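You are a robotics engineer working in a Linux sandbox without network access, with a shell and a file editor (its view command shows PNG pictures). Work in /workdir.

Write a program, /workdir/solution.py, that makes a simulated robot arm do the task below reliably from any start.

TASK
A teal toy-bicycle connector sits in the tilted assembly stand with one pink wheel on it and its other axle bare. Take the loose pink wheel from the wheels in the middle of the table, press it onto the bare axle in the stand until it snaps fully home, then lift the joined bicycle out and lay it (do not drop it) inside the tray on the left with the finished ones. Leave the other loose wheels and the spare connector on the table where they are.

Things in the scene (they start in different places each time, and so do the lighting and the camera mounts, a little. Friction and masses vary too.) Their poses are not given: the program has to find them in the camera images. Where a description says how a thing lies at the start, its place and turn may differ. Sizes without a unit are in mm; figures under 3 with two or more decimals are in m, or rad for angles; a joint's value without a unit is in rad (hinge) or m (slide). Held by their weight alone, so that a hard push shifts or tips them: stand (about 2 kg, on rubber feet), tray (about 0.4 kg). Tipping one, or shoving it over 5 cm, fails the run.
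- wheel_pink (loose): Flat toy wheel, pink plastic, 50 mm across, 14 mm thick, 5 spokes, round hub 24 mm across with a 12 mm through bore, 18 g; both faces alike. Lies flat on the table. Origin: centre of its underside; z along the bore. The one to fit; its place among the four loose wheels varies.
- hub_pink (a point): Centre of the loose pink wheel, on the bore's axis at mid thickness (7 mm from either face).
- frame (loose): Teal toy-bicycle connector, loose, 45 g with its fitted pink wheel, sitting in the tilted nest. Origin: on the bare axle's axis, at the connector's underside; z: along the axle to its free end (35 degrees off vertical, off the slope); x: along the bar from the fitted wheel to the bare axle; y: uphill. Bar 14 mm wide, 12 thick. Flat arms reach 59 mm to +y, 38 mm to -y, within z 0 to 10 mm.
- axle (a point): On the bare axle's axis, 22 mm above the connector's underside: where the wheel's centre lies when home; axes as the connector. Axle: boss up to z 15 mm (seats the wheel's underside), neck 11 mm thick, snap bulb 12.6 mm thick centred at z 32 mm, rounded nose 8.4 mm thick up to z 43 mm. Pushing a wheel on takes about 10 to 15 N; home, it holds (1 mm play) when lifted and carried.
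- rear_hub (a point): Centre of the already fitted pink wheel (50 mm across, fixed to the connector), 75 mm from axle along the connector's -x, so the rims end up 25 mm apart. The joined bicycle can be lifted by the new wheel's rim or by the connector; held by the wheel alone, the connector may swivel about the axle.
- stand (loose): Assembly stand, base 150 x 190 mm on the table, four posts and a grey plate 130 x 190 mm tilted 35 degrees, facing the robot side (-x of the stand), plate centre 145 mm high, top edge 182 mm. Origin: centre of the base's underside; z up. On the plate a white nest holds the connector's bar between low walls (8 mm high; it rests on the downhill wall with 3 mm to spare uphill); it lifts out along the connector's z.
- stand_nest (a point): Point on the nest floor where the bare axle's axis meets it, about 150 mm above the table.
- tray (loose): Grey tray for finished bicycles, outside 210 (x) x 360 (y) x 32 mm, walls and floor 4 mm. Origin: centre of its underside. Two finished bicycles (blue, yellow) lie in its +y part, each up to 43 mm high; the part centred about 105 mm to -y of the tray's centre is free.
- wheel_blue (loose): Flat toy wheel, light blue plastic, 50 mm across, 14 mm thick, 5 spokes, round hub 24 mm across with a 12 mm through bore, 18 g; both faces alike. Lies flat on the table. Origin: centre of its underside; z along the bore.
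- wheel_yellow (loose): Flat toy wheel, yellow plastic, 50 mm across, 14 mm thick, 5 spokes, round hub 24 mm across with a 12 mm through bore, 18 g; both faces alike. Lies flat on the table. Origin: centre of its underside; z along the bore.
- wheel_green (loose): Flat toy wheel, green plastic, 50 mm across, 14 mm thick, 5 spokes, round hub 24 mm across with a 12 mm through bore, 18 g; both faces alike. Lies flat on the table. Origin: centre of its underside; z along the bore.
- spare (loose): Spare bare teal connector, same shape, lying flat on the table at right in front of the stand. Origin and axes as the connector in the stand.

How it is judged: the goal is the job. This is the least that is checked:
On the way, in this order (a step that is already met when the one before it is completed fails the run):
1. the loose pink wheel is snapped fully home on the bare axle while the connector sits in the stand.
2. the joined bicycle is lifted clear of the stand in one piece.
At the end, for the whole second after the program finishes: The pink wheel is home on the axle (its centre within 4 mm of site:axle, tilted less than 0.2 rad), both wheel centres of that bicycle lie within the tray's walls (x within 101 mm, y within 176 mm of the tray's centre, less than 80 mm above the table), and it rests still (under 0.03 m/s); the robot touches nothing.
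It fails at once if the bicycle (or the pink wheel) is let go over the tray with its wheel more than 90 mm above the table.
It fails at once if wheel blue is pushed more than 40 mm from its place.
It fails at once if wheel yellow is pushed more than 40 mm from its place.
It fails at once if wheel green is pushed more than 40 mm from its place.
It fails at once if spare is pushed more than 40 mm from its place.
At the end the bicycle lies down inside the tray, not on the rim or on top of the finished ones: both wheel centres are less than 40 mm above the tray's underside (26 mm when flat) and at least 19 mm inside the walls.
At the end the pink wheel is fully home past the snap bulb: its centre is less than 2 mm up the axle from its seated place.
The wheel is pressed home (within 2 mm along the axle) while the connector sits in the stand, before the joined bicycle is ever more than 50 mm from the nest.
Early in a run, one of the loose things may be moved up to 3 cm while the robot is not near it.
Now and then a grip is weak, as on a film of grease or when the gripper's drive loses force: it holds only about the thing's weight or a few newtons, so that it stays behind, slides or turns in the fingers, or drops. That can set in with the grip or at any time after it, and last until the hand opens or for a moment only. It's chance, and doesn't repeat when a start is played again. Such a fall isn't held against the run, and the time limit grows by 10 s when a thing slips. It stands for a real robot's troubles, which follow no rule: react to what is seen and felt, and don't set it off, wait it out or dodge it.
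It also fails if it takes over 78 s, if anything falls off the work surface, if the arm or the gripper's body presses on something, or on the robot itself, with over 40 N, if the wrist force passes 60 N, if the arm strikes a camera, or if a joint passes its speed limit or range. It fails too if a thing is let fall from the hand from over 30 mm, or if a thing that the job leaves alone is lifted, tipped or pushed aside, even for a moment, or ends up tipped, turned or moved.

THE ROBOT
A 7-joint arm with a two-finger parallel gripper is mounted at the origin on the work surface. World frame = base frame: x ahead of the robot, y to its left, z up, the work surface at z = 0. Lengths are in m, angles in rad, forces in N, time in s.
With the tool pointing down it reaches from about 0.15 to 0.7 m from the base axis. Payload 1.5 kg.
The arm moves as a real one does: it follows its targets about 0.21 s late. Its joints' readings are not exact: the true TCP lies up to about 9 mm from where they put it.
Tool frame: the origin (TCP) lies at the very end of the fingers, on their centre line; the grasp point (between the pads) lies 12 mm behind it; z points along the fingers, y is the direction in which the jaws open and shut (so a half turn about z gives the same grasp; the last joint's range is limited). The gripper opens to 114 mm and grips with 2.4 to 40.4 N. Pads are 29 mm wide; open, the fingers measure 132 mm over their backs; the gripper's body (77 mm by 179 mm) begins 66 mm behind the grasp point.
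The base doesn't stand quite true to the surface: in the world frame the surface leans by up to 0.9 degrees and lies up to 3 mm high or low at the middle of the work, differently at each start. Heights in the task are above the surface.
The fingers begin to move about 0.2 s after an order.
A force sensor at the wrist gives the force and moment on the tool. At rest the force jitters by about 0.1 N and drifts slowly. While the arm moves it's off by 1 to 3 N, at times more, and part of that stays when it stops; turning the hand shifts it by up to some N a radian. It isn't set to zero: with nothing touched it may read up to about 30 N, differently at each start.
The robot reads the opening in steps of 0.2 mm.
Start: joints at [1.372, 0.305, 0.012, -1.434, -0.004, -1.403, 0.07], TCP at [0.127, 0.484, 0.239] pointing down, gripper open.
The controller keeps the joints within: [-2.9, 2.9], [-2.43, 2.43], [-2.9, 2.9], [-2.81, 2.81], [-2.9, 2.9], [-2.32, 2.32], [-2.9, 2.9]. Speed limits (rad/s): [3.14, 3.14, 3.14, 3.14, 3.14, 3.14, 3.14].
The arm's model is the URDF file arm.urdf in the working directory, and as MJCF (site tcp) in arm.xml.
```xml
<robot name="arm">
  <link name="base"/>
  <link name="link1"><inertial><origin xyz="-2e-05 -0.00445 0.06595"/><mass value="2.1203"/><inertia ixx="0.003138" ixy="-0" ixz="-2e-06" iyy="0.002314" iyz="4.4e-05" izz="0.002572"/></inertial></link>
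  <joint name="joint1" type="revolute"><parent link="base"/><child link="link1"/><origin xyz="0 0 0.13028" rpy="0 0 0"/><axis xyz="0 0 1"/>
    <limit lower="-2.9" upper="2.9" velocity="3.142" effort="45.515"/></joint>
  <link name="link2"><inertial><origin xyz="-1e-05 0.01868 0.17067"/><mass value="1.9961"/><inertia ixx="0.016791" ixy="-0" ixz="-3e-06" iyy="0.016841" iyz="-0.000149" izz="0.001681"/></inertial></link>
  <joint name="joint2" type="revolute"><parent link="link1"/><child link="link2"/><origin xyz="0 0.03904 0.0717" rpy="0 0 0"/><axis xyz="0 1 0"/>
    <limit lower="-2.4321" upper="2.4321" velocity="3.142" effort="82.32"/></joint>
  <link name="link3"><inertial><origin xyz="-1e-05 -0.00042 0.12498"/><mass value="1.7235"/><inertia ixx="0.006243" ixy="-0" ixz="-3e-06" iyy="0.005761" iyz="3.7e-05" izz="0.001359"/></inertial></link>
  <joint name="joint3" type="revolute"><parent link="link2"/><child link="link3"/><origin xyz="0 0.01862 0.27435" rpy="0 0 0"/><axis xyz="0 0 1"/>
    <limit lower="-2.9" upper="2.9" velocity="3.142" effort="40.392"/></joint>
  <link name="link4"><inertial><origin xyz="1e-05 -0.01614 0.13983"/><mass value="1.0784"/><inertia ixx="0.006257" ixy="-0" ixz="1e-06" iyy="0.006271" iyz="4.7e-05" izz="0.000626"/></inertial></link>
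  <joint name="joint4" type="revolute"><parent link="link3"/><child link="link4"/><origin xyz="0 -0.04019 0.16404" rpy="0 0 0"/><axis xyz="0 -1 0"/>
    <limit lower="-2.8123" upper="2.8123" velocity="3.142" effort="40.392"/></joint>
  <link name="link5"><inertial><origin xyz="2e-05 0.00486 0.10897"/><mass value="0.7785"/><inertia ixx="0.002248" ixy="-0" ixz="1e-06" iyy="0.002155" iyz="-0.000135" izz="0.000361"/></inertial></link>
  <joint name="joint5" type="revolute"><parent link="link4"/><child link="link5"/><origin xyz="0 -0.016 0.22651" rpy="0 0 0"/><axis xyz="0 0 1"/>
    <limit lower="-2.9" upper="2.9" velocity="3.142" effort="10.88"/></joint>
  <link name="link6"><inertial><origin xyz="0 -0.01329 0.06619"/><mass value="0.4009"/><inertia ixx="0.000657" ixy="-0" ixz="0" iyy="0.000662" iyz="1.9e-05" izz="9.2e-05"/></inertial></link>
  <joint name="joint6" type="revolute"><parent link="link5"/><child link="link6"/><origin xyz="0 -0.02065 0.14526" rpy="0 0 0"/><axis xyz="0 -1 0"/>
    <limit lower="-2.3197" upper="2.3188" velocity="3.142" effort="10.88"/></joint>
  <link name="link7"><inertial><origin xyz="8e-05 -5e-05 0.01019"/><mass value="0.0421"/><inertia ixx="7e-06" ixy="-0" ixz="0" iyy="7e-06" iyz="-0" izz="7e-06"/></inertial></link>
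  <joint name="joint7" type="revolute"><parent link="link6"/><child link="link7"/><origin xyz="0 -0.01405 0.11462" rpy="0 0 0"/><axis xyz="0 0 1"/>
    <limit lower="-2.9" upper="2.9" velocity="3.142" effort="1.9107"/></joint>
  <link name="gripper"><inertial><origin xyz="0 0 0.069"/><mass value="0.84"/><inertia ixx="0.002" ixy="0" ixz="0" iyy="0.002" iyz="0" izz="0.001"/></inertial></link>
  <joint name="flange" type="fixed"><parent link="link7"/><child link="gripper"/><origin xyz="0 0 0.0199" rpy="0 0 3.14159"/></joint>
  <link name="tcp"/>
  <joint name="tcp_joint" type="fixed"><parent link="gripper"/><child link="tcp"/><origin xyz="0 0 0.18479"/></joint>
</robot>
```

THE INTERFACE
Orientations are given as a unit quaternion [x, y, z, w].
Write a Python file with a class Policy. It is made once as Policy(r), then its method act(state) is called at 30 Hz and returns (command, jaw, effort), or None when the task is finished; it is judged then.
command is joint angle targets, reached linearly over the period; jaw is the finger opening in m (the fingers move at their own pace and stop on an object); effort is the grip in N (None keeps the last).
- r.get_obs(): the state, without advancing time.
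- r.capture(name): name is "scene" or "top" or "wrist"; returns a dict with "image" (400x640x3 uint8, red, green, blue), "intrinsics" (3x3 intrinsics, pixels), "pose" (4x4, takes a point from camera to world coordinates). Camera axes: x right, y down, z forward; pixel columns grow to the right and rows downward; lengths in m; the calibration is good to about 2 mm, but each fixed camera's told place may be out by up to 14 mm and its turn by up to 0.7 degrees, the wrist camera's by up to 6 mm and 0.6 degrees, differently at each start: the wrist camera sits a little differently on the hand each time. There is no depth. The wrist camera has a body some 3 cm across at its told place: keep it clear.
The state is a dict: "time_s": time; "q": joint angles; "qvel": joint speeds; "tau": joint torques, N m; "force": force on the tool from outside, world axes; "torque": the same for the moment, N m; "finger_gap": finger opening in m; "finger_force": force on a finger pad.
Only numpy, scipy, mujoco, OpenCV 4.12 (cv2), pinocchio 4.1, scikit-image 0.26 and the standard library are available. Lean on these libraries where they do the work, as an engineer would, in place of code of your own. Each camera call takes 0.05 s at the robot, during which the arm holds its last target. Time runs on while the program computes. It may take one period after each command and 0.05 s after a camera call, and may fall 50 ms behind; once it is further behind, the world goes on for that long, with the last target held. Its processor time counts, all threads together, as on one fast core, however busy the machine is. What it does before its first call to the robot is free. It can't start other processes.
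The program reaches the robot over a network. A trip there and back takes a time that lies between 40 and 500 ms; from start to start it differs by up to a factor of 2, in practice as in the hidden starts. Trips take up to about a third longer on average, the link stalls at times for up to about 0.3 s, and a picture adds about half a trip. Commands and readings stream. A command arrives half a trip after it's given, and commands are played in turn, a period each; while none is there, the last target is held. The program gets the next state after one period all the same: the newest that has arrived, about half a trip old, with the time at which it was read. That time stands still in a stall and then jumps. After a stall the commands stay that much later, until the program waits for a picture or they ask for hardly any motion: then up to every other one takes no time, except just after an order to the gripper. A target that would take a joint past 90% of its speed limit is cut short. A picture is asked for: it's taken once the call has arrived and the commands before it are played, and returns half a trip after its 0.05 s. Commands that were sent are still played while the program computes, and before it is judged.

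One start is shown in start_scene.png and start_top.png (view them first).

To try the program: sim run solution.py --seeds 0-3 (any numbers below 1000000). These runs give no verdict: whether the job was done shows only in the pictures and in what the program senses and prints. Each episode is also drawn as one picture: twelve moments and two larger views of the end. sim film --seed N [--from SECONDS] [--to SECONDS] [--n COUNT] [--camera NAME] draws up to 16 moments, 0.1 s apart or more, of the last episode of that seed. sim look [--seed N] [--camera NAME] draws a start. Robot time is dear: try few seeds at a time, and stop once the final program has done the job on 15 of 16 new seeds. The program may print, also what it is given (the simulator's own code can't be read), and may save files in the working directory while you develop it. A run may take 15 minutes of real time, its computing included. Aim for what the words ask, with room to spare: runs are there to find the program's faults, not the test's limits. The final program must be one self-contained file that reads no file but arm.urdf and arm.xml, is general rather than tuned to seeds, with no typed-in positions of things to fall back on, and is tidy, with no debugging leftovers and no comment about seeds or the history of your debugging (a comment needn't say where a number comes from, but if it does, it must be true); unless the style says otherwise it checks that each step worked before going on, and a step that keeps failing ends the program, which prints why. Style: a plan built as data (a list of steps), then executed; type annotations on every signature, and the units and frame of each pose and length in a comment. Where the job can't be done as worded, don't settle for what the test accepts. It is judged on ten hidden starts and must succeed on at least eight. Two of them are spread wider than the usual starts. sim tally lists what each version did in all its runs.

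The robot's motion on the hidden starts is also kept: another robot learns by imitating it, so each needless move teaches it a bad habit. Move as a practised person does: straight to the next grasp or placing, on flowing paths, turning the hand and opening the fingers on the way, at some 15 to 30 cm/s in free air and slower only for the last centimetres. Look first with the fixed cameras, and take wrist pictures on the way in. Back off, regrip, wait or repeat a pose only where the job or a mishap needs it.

View /workdir/start_scene.png

View /workdir/start_top.png

```bash
cd /workdir; ls -la; cat arm.xml; sim --help; nproc; python -V
```

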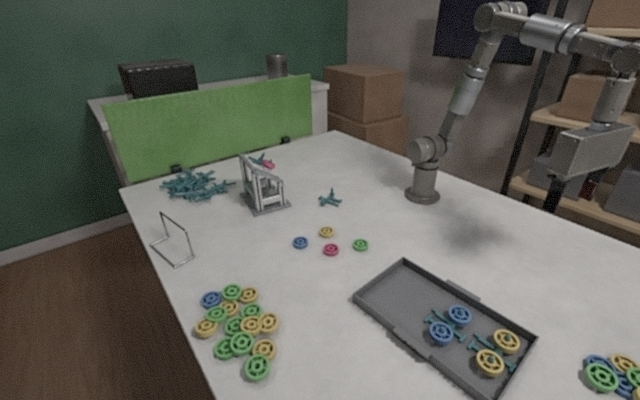

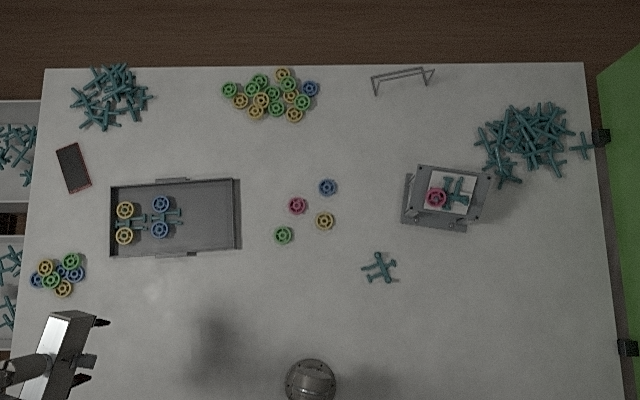

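```text
total 760
drwxr-xr-x  3 agent agent   4096 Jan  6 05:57 .
drwxr-xr-x 23 root  root    4096 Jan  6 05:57 ..
-rw-r--r--  1 agent agent   3461 Jan  1  1970 arm.urdf
-rw-r--r--  1 agent agent   2403 Jan  1  1970 arm.xml
drwxr-xr-x  2 agent agent   4096 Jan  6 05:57 pics
-rw-r--r--  1 agent agent 380468 Jan  1  1970 start_scene.png
-rw-r--r--  1 agent agent 376744 Jan  1  1970 start_top.png
<mujoco model="arm">
  <compiler angle="radian" eulerseq="XYZ"/>
  <worldbody>
    <body name="link1" pos="0 0 0.13028" euler="0 0 0">
      <joint name="joint1" axis="0 0 1" range="-2.9 2.9" armature="0.22"/>
      <inertial pos="-2e-05 -0.00445 0.06595" mass="2.1203" fullinertia="0.003138 0.002314 0.002572 -0 -2e-06 4.4e-05"/>
      <body name="link2" pos="0 0.03904 0.0717" euler="0 0 0">
        <joint name="joint2" axis="0 1 0" range="-2.4321 2.4321" armature="0.391"/>
        <inertial pos="-1e-05 0.01868 0.17067" mass="1.9961" fullinertia="0.016791 0.016841 0.001681 -0 -3e-06 -0.000149"/>
        <body name="link3" pos="0 0.01862 0.27435" euler="0 0 0">
          <joint name="joint3" axis="0 0 1" range="-2.9 2.9" armature="0.102"/>
          <inertial pos="-1e-05 -0.00042 0.12498" mass="1.7235" fullinertia="0.006243 0.005761 0.001359 -0 -3e-06 3.7e-05"/>
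          <body name="link4" pos="0 -0.04019 0.16404" euler="0 0 0">
            <joint name="joint4" axis="0 -1 0" range="-2.8123 2.8123" armature="0.101"/>
            <inertial pos="1e-05 -0.01614 0.13983" mass="1.0784" fullinertia="0.006257 0.006271 0.000626 -0 1e-06 4.7e-05"/>
            <body name="link5" pos="0 -0.016 0.22651" euler="0 0 0">
              <joint name="joint5" axis="0 0 1" range="-2.9 2.9" armature="0.0219"/>
              <inertial pos="2e-05 0.00486 0.10897" mass="0.7785" fullinertia="0.002248 0.002155 0.000361 -0 1e-06 -0.000135"/>
              <body name="link6" pos="0 -0.02065 0.14526" euler="0 0 0">
                <joint name="joint6" axis="0 -1 0" range="-2.3197 2.3188" armature="0.0215"/>
                <inertial pos="0 -0.01329 0.06619" mass="0.4009" fullinertia="0.000657 0.000662 9.2e-05 -0 0 1.9e-05"/>
                <body name="link7" pos="0 -0.01405 0.11462" euler="0 0 0">
                  <joint name="joint7" axis="0 0 1" range="-2.9 2.9" armature="0.00223"/>
                  <inertial pos="8e-05 -5e-05 0.01019" mass="0.0421" fullinertia="7e-06 7e-06 7e-06 -0 0 -0"/>
                  <body name="gripper" pos="0 0 0.0199" euler="0 0 3.14159">
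                    <inertial pos="0 0 0.069" mass="0.84" diaginertia="0.002 0.002 0.001"/>
                    <site name="tcp" pos="0 0 0.18479"/>
                  </body>
                </body>
              </body>
            </body>
          </body>
        </body>
      </body>
    </body>
  </worldbody>
</mujoco>usage: sim [-h] {run,look,film,tally} ...

positional arguments:
  {run,look,film,tally}

options:
  -h, --help            show this help message and exit
4
Python 3.13.15
```

```bash
cd /workdir; sim run --help; sim look --help; sim film --help; sim tally; ls pics; python -c "
import cv2
for n in ['scene','top']:
    im=cv2.imread(f'start_{n}.png');print(im.shape)
im=cv2.imread('start_top.png');cv2.imwrite('/tmp/a.png',cv2.resize(im[140:300,250:510],None,fx=5,fy=5,interpolation=cv2.INTER_CUBIC))
im=cv2.imread('start_scene.png');cv2.imwrite('/tmp/b.png',cv2.resize(im[130:270,210:390],None,fx=6,fy=6,interpolation=cv2.INTER_CUBIC))
"; pip list 2>/dev/null
```

View /tmp/a.png

View /tmp/b.png

```text
usage: sim run [-h] [--seeds SEEDS] [--film] program

positional arguments:
  program

options:
  -h, --help     show this help message and exit
  --seeds SEEDS
  --film
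usage: sim look [-h] [--seed SEED] [--camera CAMERA]

options:
  -h, --help       show this help message and exit
  --seed SEED
  --camera CAMERA
usage: sim film [-h] [--seed SEED] [--from START] [--to STOP] [--n N]
                [--camera CAMERA]

options:
  -h, --help       show this help message and exit
  --seed SEED
  --from START
  --to STOP
  --n N
  --camera CAMERA
no runs yet
(400, 640, 3)
(400, 640, 3)
```

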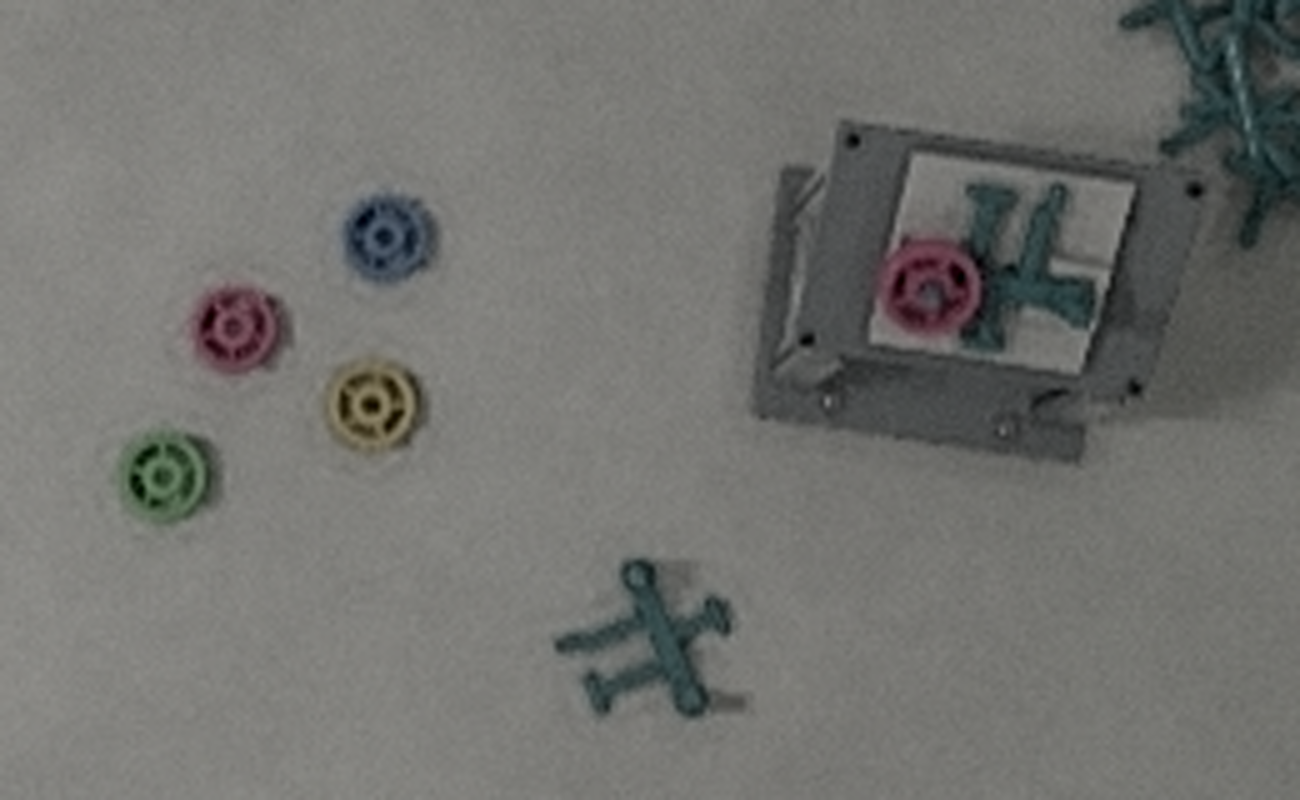

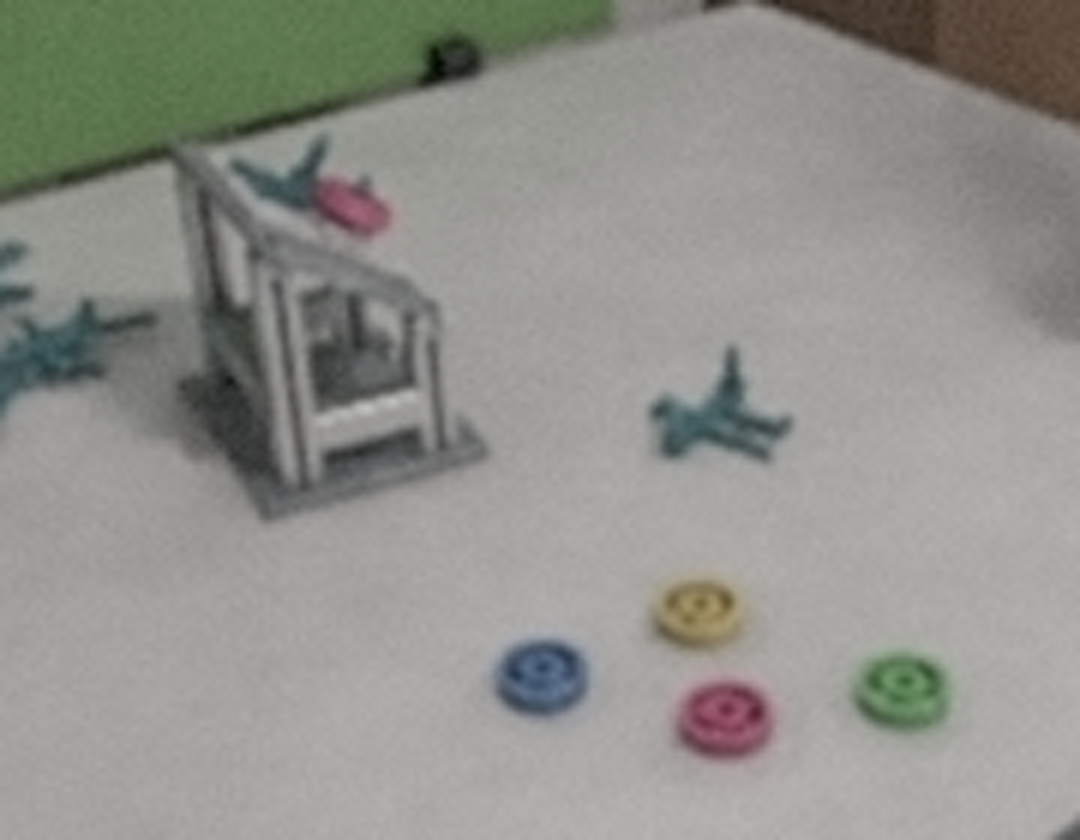

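```bash
cd /workdir; for s in 1 2 3 4 5 6; do sim look --seed $s --camera top; done; sim look --seed 1 --camera wrist; sim look --seed 1;  ls -la pics .
```

```text
picture: /workdir/pics/look_1.png
picture: /workdir/pics/look_2.png
picture: /workdir/pics/look_3.png
picture: /workdir/pics/look_4.png
picture: /workdir/pics/look_5.png
picture: /workdir/pics/look_6.png
picture: /workdir/pics/look_7.png
picture: /workdir/pics/look_8.png
.:
total 760
drwxr-xr-x  3 agent agent   4096 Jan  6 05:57 .
drwxr-xr-x 23 root  root    4096 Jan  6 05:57 ..
-rw-r--r--  1 agent agent   3461 Jan  1  1970 arm.urdf
-rw-r--r--  1 agent agent   2403 Jan  1  1970 arm.xml
drwxr-xr-x  2 agent agent   4096 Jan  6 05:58 pics
-rw-r--r--  1 agent agent 380468 Jan  1  1970 start_scene.png
-rw-r--r--  1 agent agent 376744 Jan  1  1970 start_top.png

pics:
total 2856
drwxr-xr-x 2 agent agent   4096 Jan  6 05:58 .
drwxr-xr-x 3 agent agent   4096 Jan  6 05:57 ..
-rw-r--r-- 1 agent agent 368896 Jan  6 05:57 look_1.png
-rw-r--r-- 1 agent agent 375228 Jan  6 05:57 look_2.png
-rw-r--r-- 1 agent agent 373092 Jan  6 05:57 look_3.png
-rw-r--r-- 1 agent agent 374954 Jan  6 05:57 look_4.png
-rw-r--r-- 1 agent agent 375280 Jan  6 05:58 look_5.png
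-rw-r--r-- 1 agent agent 367172 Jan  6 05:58 look_6.png
-rw-r--r-- 1 agent agent 278827 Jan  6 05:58 look_7.png
-rw-r--r-- 1 agent agent 384627 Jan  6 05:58 look_8.png
```

```bash
cd /workdir; python -c "
import cv2,numpy as np
I=[cv2.imread(f'pics/look_{i}.png') for i in range(1,9)]
cv2.imwrite('/tmp/a.png',np.vstack([np.hstack(I[i:i+2]) for i in range(0,8,2)]))"
```

View /tmp/a.png

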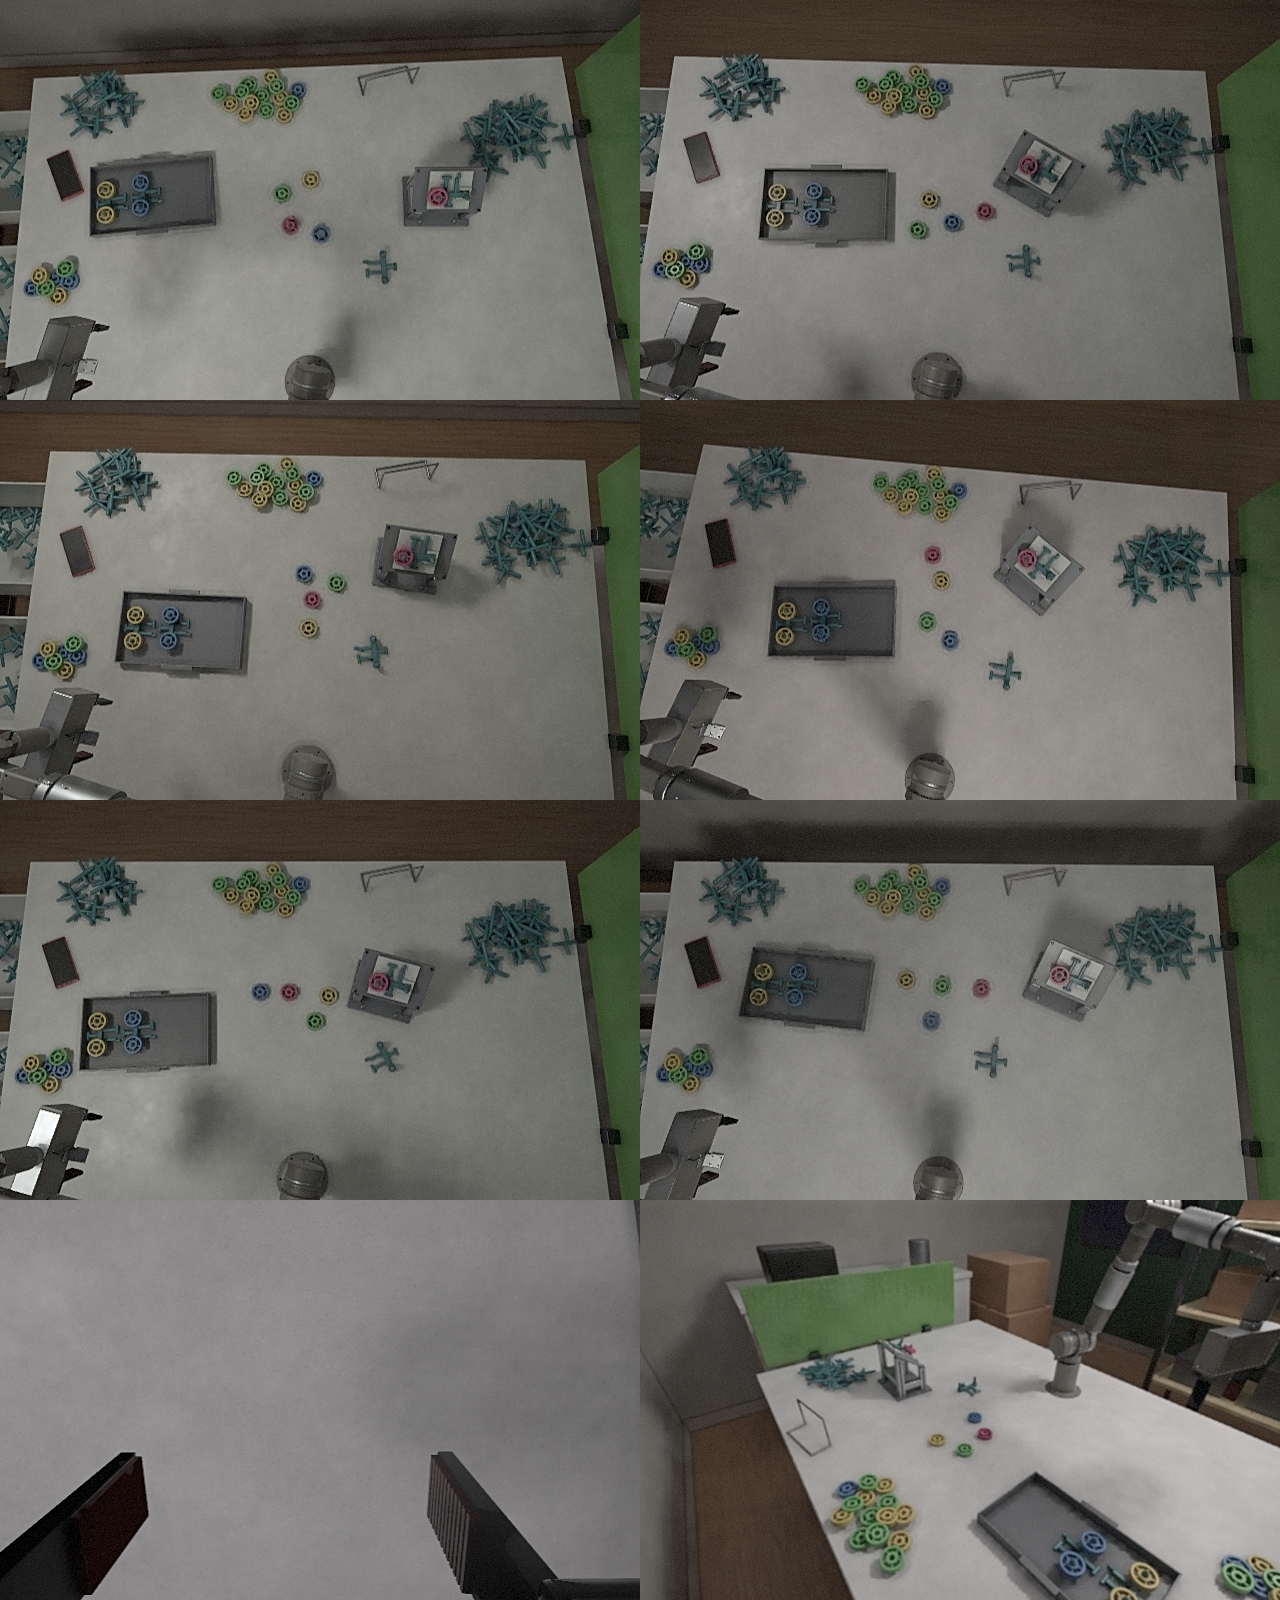

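```bash
cd /workdir; mkdir -p dev data; cat > dev/p0.py <<'E'
import numpy as np, pickle, time, os
class Policy:
    def __init__(s,r):
        s.r=r; s.n=0
    def act(s,st):
        s.n+=1
        if s.n==1:
            d={'st':st}
            for n in ['top','scene','wrist']:
                d[n]=s.r.capture(n); print(n,s.r.get_obs()['time_s'])
            pickle.dump(d,open(f'data/start_{int(time.time()*1000)}.pkl','wb'))
            print(st, os.getcwd())
            for n in ['top','scene','wrist']: print(n,d[n].keys(),d[n]['intrinsics'],d[n]['pose'])
        print(s.n,st['time_s'])
        if s.n>4: return None
        return st['q'],0.114,None
E
sim run dev/p0.py --seeds 1-2; ls data
```

```text
seed 1: ran (2.33 s)
  peaks (forces smoothed over 0.04 s; joint_speed as a share of its limit): {'wrist_N': 0.22, 'joint_speed': 0.0}
  printed:
    top 0.1833
    scene 0.475
    wrist 0.75
    {'time_s': 0.0, 'q': array([ 1.37400855e+00,  3.04921630e-01,  1.45818100e-02, -1.43874458e+00,
            1.03610043e-03, -1.40133682e+00,  7.03206354e-02]), 'qvel': array([-0.00524724, -0.00049902, -0.00365906,  0.00101213, -0.00851426,
            0.00060603,  0.00347907]), 'tau': array([ -0.27195775, -19.81709781,  -0.56542949,   8.35701967,
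            -0.3343464 ,  -0.22919924,   0.04499539]), 'force': array([  2.19526996, -13.46164809,  -6.17540938]), 'torque': array([-0.1528219 ,  0.03242873, -0.1457443 ]), 'finger_force': 0.0, 'finger_gap': 0.11422600000000001} /workdir
    top dict_keys(['image', 'intrinsics', 'pose']) [[429.31285463   0.         317.44665449]
     [  0.         429.31285463 200.13170482]
     [  0.           0.           1.        ]] [[-0.0416689  -0.98171625  0.18573345  0.26002405]
     [-0.99904608  0.04336944  0.00510051 -0.03124177]
     [-0.01306241 -0.18534374 -0.98258693  1.26063449]
     [ 0.          0.          0.          1.        ]]
    scene dict_keys(['image', 'intrinsics', 'pose']) [[321.35504667   0.         323.71286133]
     [  0.         321.35504667 200.92444433]
     [  0.           0.           1.        ]] [[-0.80050073  0.31313736 -0.51102209  0.98195628]
     [ 0.59908922  0.44233034 -0.6674099   0.63328272]
     [ 0.0170496  -0.84040994 -0.54168297  0.63296089]
     [ 0.          0.          0.          1.        ]]
    wrist dict_keys(['image', 'intrinsics', 'pose']) [[442.7861436    0.         320.21848669]
     [  0.         442.7861436  203.48244421]
     [  0.           0.           1.        ]] [[ 0.96792717 -0.23940123 -0.07618433  0.15321059]
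     [-0.2511438  -0.93001776 -0.26831652  0.55720824]
     [-0.00661747  0.27884407 -0.96031359  0.40059001]
     [ 0.          0.          0.          1.        ]]
    1 0.0
    2 0.7833
    3 0.8
    4 0.85
    5 0.875
seed 2: ran (2.42 s)
  peaks (forces smoothed over 0.04 s; joint_speed as a share of its limit): {'wrist_N': 0.1, 'joint_speed': 0.0}
  printed:
    top 0.2583
    scene 0.55
    wrist 0.825
    {'time_s': 0.0, 'q': array([ 1.37056329e+00,  3.04902821e-01,  1.45831167e-02, -1.43878136e+00,
            1.31379182e-03, -1.40277975e+00,  6.91808426e-02]), 'qvel': array([ 1.88717944e-04,  6.69866453e-05,  4.99450924e-04, -1.42746933e-03,
            8.83855176e-04,  5.90860972e-04,  4.36983251e-03]), 'tau': array([-1.09593921e-01, -2.01358382e+01, -7.00180258e-01,  8.27697853e+00,
           -4.87401179e-01, -3.31544831e-01, -7.92858464e-03]), 'force': array([ -0.544834  ,  -5.26955607, -20.52184862]), 'torque': array([ 0.15505101,  0.29599626, -0.08177216]), 'finger_force': 0.0, 'finger_gap': 0.11422600000000001} /workdir
    top dict_keys(['image', 'intrinsics', 'pose']) [[429.31285463   0.         317.44665449]
     [  0.         429.31285463 200.13170482]
     [  0.           0.           1.        ]] [[ 0.01299404 -0.97986947  0.19921588  0.25946576]
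     [-0.99979483 -0.01582811 -0.01264009 -0.03238204]
     [ 0.01553885 -0.19901076 -0.9798741   1.27118448]
     [ 0.          0.          0.          1.        ]]
    scene dict_keys(['image', 'intrinsics', 'pose']) [[321.35504667   0.         323.71286133]
     [  0.         321.35504667 200.92444433]
     [  0.           0.           1.        ]] [[-0.80798881  0.33724037 -0.48313872  0.98278481]
     [ 0.58902614  0.44254147 -0.67616955  0.65749146]
     [-0.01422275 -0.83091876 -0.55621194  0.67176124]
     [ 0.          0.          0.          1.        ]]
    wrist dict_keys(['image', 'intrinsics', 'pose']) [[442.7861436    0.         320.21848669]
     [  0.         442.7861436  203.48244421]
     [  0.           0.           1.        ]] [[ 0.96731016 -0.24153725 -0.07727105  0.15502975]
     [-0.25350915 -0.92898153 -0.26967837  0.55643553]
     [-0.00664601  0.28045154 -0.95984518  0.40044309]
     [ 0.          0.          0.          1.        ]]
    1 0.0
    2 0.8583
    3 0.8917
    4 0.9083
    5 0.9417
seed 1 drawn, picture: /workdir/pics/film_2_1.png
seed 2 drawn, picture: /workdir/pics/film_2_2.png
2 run
start_1799215104678.pkl
start_1799215104820.pkl
```

```bash
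cd /workdir; cat > dev/kin.py <<'E'
import numpy as np, mujoco
from scipy.spatial.transform import Rotation as Rot
m=mujoco.MjModel.from_xml_path('/workdir/arm.xml'); d=mujoco.MjData(m)
def fk(q):
    d.qpos[:]=q; mujoco.mj_kinematics(m,d); T=np.eye(4); T[:3,:3]=d.site_xmat[0].reshape(3,3); T[:3,3]=d.site_xpos[0]; return T
def jac(q):
    T=fk(q); mujoco.mj_comPos(m,d); J=np.zeros((6,7)); mujoco.mj_jacSite(m,d,J[:3],J[3:],0); return T,J
E
python -c "
import sys;sys.path.insert(0,'dev')
from kin import *
import pickle,glob,cv2
np.set_printoptions(precision=4,suppress=True)
for f in sorted(glob.glob('data/start*')):
    D=pickle.load(open(f,'rb'));T=fk(D['st']['q']);print(T);print(np.linalg.inv(T)@D['wrist']['pose'])
    for i in range(1,9): print(m.body(i).name,d.xpos[i])
"
```

View /workdir/pics/film_2_1.png

```text
[[ 0.2529  0.9675 -0.0065  0.1245]
 [ 0.9675 -0.2529 -0.0037  0.4824]
 [-0.0052 -0.0053 -1.      0.2365]
 [ 0.      0.      0.      1.    ]]
[[-0.0006 -0.9613 -0.2754  0.0785]
 [ 1.     -0.0002 -0.0014  0.0099]
 [ 0.0013 -0.2754  0.9613 -0.1644]
 [ 0.      0.      0.      1.    ]]
link1 [0.     0.     0.1303]
link2 [-0.0383  0.0078  0.202 ]
link3 [-0.0401  0.0922  0.4637]
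link4 [0.0092 0.133  0.62  ]
link5 [0.0661 0.3493 0.5809]
link6 [0.1127 0.4861 0.5558]
link7 [0.1258 0.4831 0.4411]
gripper [0.1257 0.483  0.4212]
[[ 0.2507  0.9681 -0.0059  0.123 ]
 [ 0.9681 -0.2507 -0.0023  0.4832]
 [-0.0038 -0.0051 -1.      0.2365]
 [ 0.      0.      0.      1.    ]]
[[-0.0005 -0.9614 -0.2752  0.0786]
 [ 1.     -0.0001 -0.0015  0.0099]
 [ 0.0015 -0.2752  0.9614 -0.1645]
 [ 0.      0.      0.      1.    ]]
link1 [0.     0.     0.1303]
link2 [-0.0383  0.0076  0.202 ]
link3 [-0.0404  0.092   0.4637]
link4 [0.0087 0.133  0.62  ]
link5 [0.0649 0.3496 0.5809]
link6 [0.1111 0.4865 0.5559]
link7 [0.1242 0.4837 0.4412]
gripper [0.1241 0.4837 0.4213]
```

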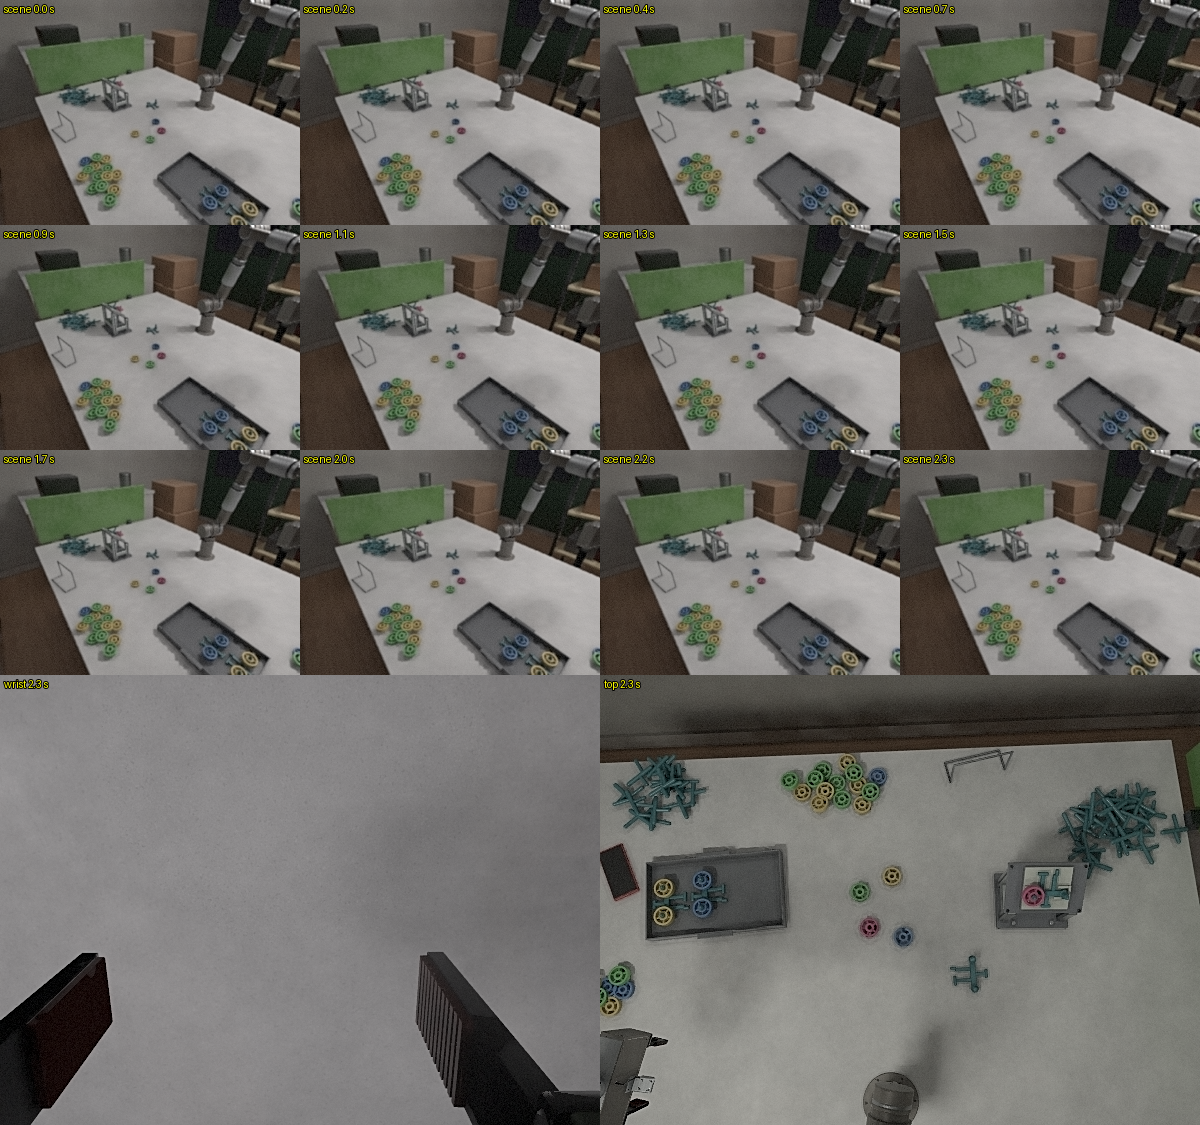

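```bash
cd /workdir; python -c "
import pickle,glob,cv2,numpy as np
np.set_printoptions(precision=4,suppress=True)
fs=sorted(glob.glob('data/start*'))
Ds=[pickle.load(open(f,'rb')) for f in fs]
def bp(c,u,v,z):
    r=c['pose'][:3,:3]@np.linalg.solve(c['intrinsics'],[u,v,1]);o=c['pose'][:3,3];return o+r*(z-o[2])/r[2]
for D in Ds:
    c=D['top'];h=cv2.cvtColor(cv2.GaussianBlur(c['image'],(0,0),1),cv2.COLOR_RGB2HSV)
    m=((h[...,0]>160)|(h[...,0]<3))&(h[...,1]>80)&(h[...,2]>50)
    n,l,s,cen=cv2.connectedComponentsWithStats(m.astype('uint8'))
    for i in range(1,n):
        if s[i,4]>40: print(s[i],cen[i],bp(c,*cen[i],.012),bp(c,*cen[i],.172))
    print('base',bp(c,310,375,.2))
c=Ds[0]['top'];print(bp(c,426,167,.182),bp(c,484,167,.182),bp(c,380,265,0),bp(c,185,193,0))
cv2.imwrite('/tmp/a.png',np.vstack([cv2.resize((255*(D['wrist']['image'][220:,:,::-1]/255)**.5).astype('uint8'),None,fx=2.5,fy=2.5,interpolation=cv2.INTER_CUBIC) for D in Ds]))
"
```

View /tmp/a.png

```text
[380 157  16  16 156] [387.8269 164.1795] [ 0.6309 -0.262   0.012 ] [ 0.5837 -0.2329  0.172 ]
[338 204  14  14 157] [344.5287 210.8917] [ 0.484  -0.1298  0.012 ] [ 0.4555 -0.1174  0.172 ]
base [ 0.0575 -0.0341  0.2   ]
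[429 189  17  16 198] [436.6717 196.1818] [ 0.4924 -0.3772  0.012 ] [ 0.4626 -0.3328  0.172 ]
[284 218  13  14 145] [290.2207 224.8207] [0.426 0.058 0.012] [0.4047 0.0466 0.172 ]
base [0.046 0.009 0.2  ]
[ 0.5748 -0.332   0.182 ] [ 0.5775 -0.4861  0.182 ] [ 0.3264 -0.2351  0.    ] [0.5334 0.3511 0.    ]
```

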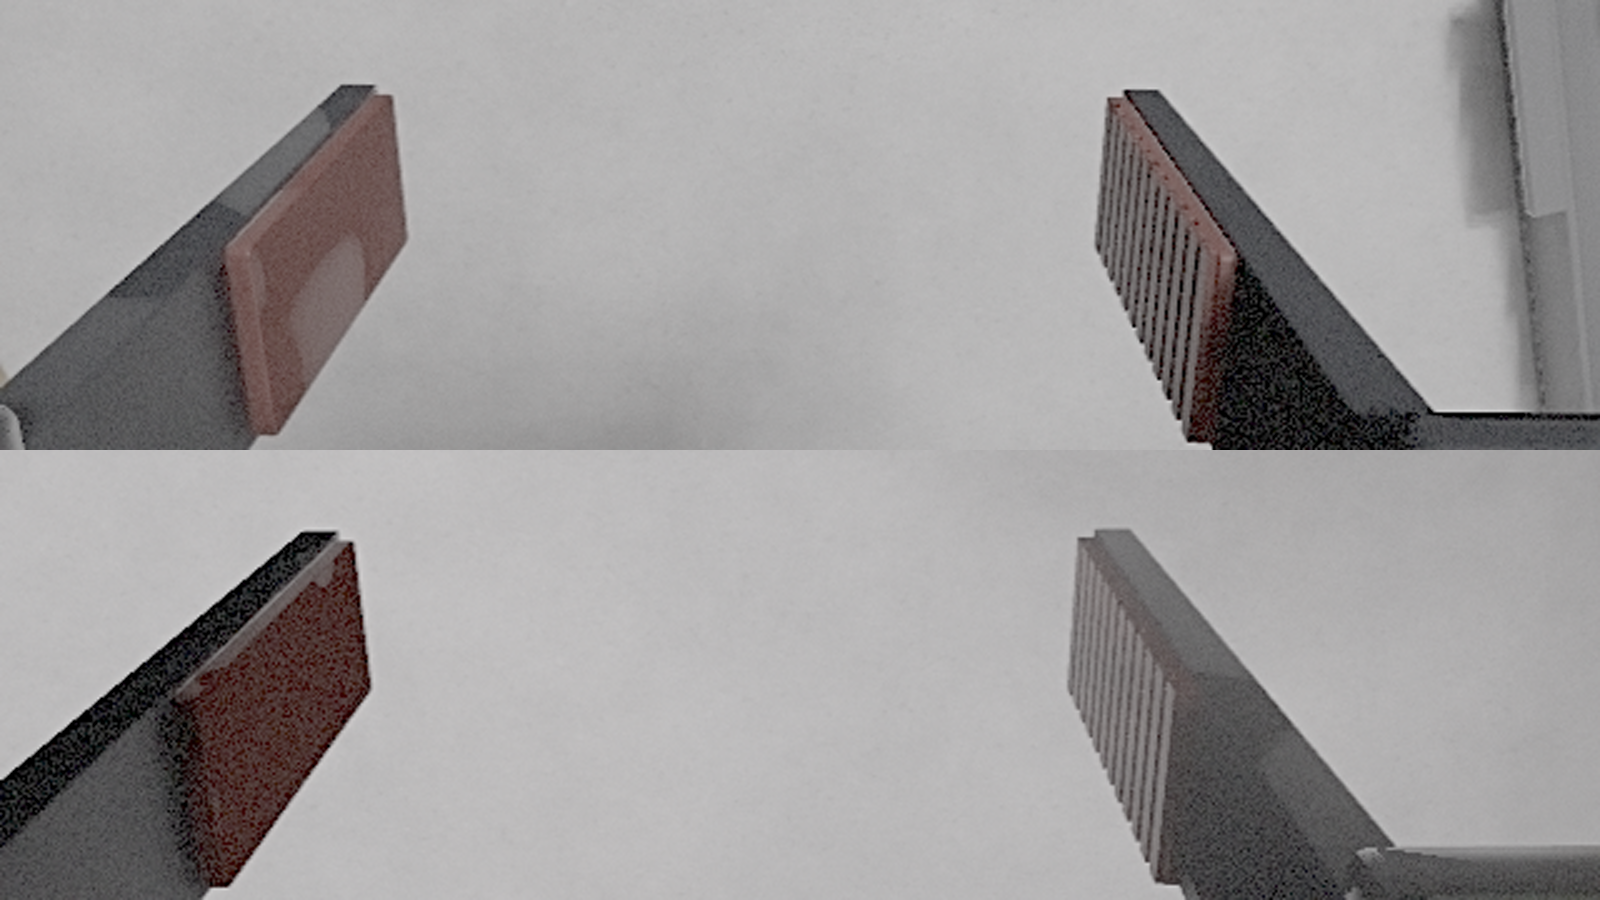

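```bash
cd /workdir; cat > dev/p1.py <<'E'
import numpy as np, pickle, time, sys
sys.path.insert(0,'/workdir/dev')
from kin import *
def ik(T,q):
    q=q.copy()
    for i in range(4):
        C,J=jac(q); e=np.r_[T[:3,3]-C[:3,3],Rot.from_matrix(T[:3,:3]@C[:3,:3].T).as_rotvec()]
        Ji=J.T@np.linalg.inv(J@J.T+1e-6*np.eye(6)); n=np.zeros(7); n[2]=-.03*q[2]*(i==0)
        q+=Ji@e+n-Ji@J@n
    return q
def pose(p,yaw=0,tilt=0):
    T=np.eye(4);T[:3,:3]=Rot.from_euler('ZY',[yaw,-tilt]).as_matrix()@np.diag([1,-1,-1.]);T[:3,3]=p;return T
def tr(x,y,z):
    T=np.eye(4);T[:3,3]=x,y,z;return T
class Policy:
    def __init__(s,r):
        s.r=r; s.g=s.run(); s.log=[]; s.pics=[]; s.q=None; s.jaw=.114
    def act(s,st):
        s.st=st
        if s.q is None: s.q=st['q'].copy()
        try: next(s.g)
        except StopIteration:
            pickle.dump((s.log,s.pics),open('data/survey1.pkl','wb')); return None
        s.log.append((st,s.q.copy(),s.jaw))
        return s.q,s.jaw,20
    def pic(s,tag,cam='wrist'):
        c=s.r.capture(cam); c['tag']=tag; c['st']=s.r.get_obs(); c['i']=len(s.log); s.pics.append(c)
    def wait(s,t):
        for i in range(int(t*30)): yield
    def move(s,T):
        A=fk(s.q); rv=Rot.from_matrix(T[:3,:3]@A[:3,:3].T).as_rotvec()
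        n=int(30*max(np.linalg.norm(T[:3,3]-A[:3,3])/.2,np.linalg.norm(rv)/1.0,.7))
        for i in range(1,n+1):
            u=i/n;u=u**3*(10-15*u+6*u*u);C=np.eye(4);C[:3,3]=A[:3,3]+u*(T[:3,3]-A[:3,3]);C[:3,:3]=Rot.from_rotvec(u*rv).as_matrix()@A[:3,:3]
            s.q=ik(C,s.q); yield
    def look(s,T,tag):
        yield from s.move(T); s.pic(tag+'_mv'); yield from s.wait(.6); s.pic(tag)
    def run(s):
        s.pic('top','top'); s.pic('start')
        yield from s.look(pose([.53,.32,.14],.6),'tray')
        s.jaw=.07
        yield from s.look(pose([.41,.058,.10],1.3),'w1')
        yield from s.look(pose([.41,.058,.10],0),'w2')
        yield from s.look(pose([.42,.058,.05],0),'w3')
        yield from s.look(pose([.29,-.22,.08],0),'spare')
        A=pose([.4626,-.408,.172],0,np.radians(35))
        yield from s.move(pose([.28,-.28,.24],0,.4))
        yield from s.look(A@tr(-.02,-.02,-.14),'s1')
        yield from s.look(A@tr(-.03,0,-.07),'s2')
        yield from s.look(A@tr(0,0,-.06),'s3')
        yield from s.look(pose([.46,-.38,.28],0,0),'s4')
        yield from s.look(pose([.46,-.38,.28],1.2,0),'s5')
        yield from s.look(pose([.44,-.36,.28],-1.4,0.3),'s6')
E
sim run dev/p1.py --seeds 1; python -c "
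import pickle,cv2,numpy as np
L,P=pickle.load(open('data/survey1.pkl','rb'))
I=[p['image'][...,::-1] for p in P[1:] if not p['tag'].endswith('mv')]
print(len(I))
cv2.imwrite('/tmp/a.png',np.vstack([np.hstack(I[i:i+3]) for i in range(0,12,3)]))"
```

View /tmp/a.png

```text
seed 1: ran (29.26 s)
  peaks (forces smoothed over 0.04 s; joint_speed as a share of its limit): {'wrist_N': 2.06, 'joint_speed': 0.63}
seed 1 drawn, picture: /workdir/pics/film_3_1.png
1 run
12
```

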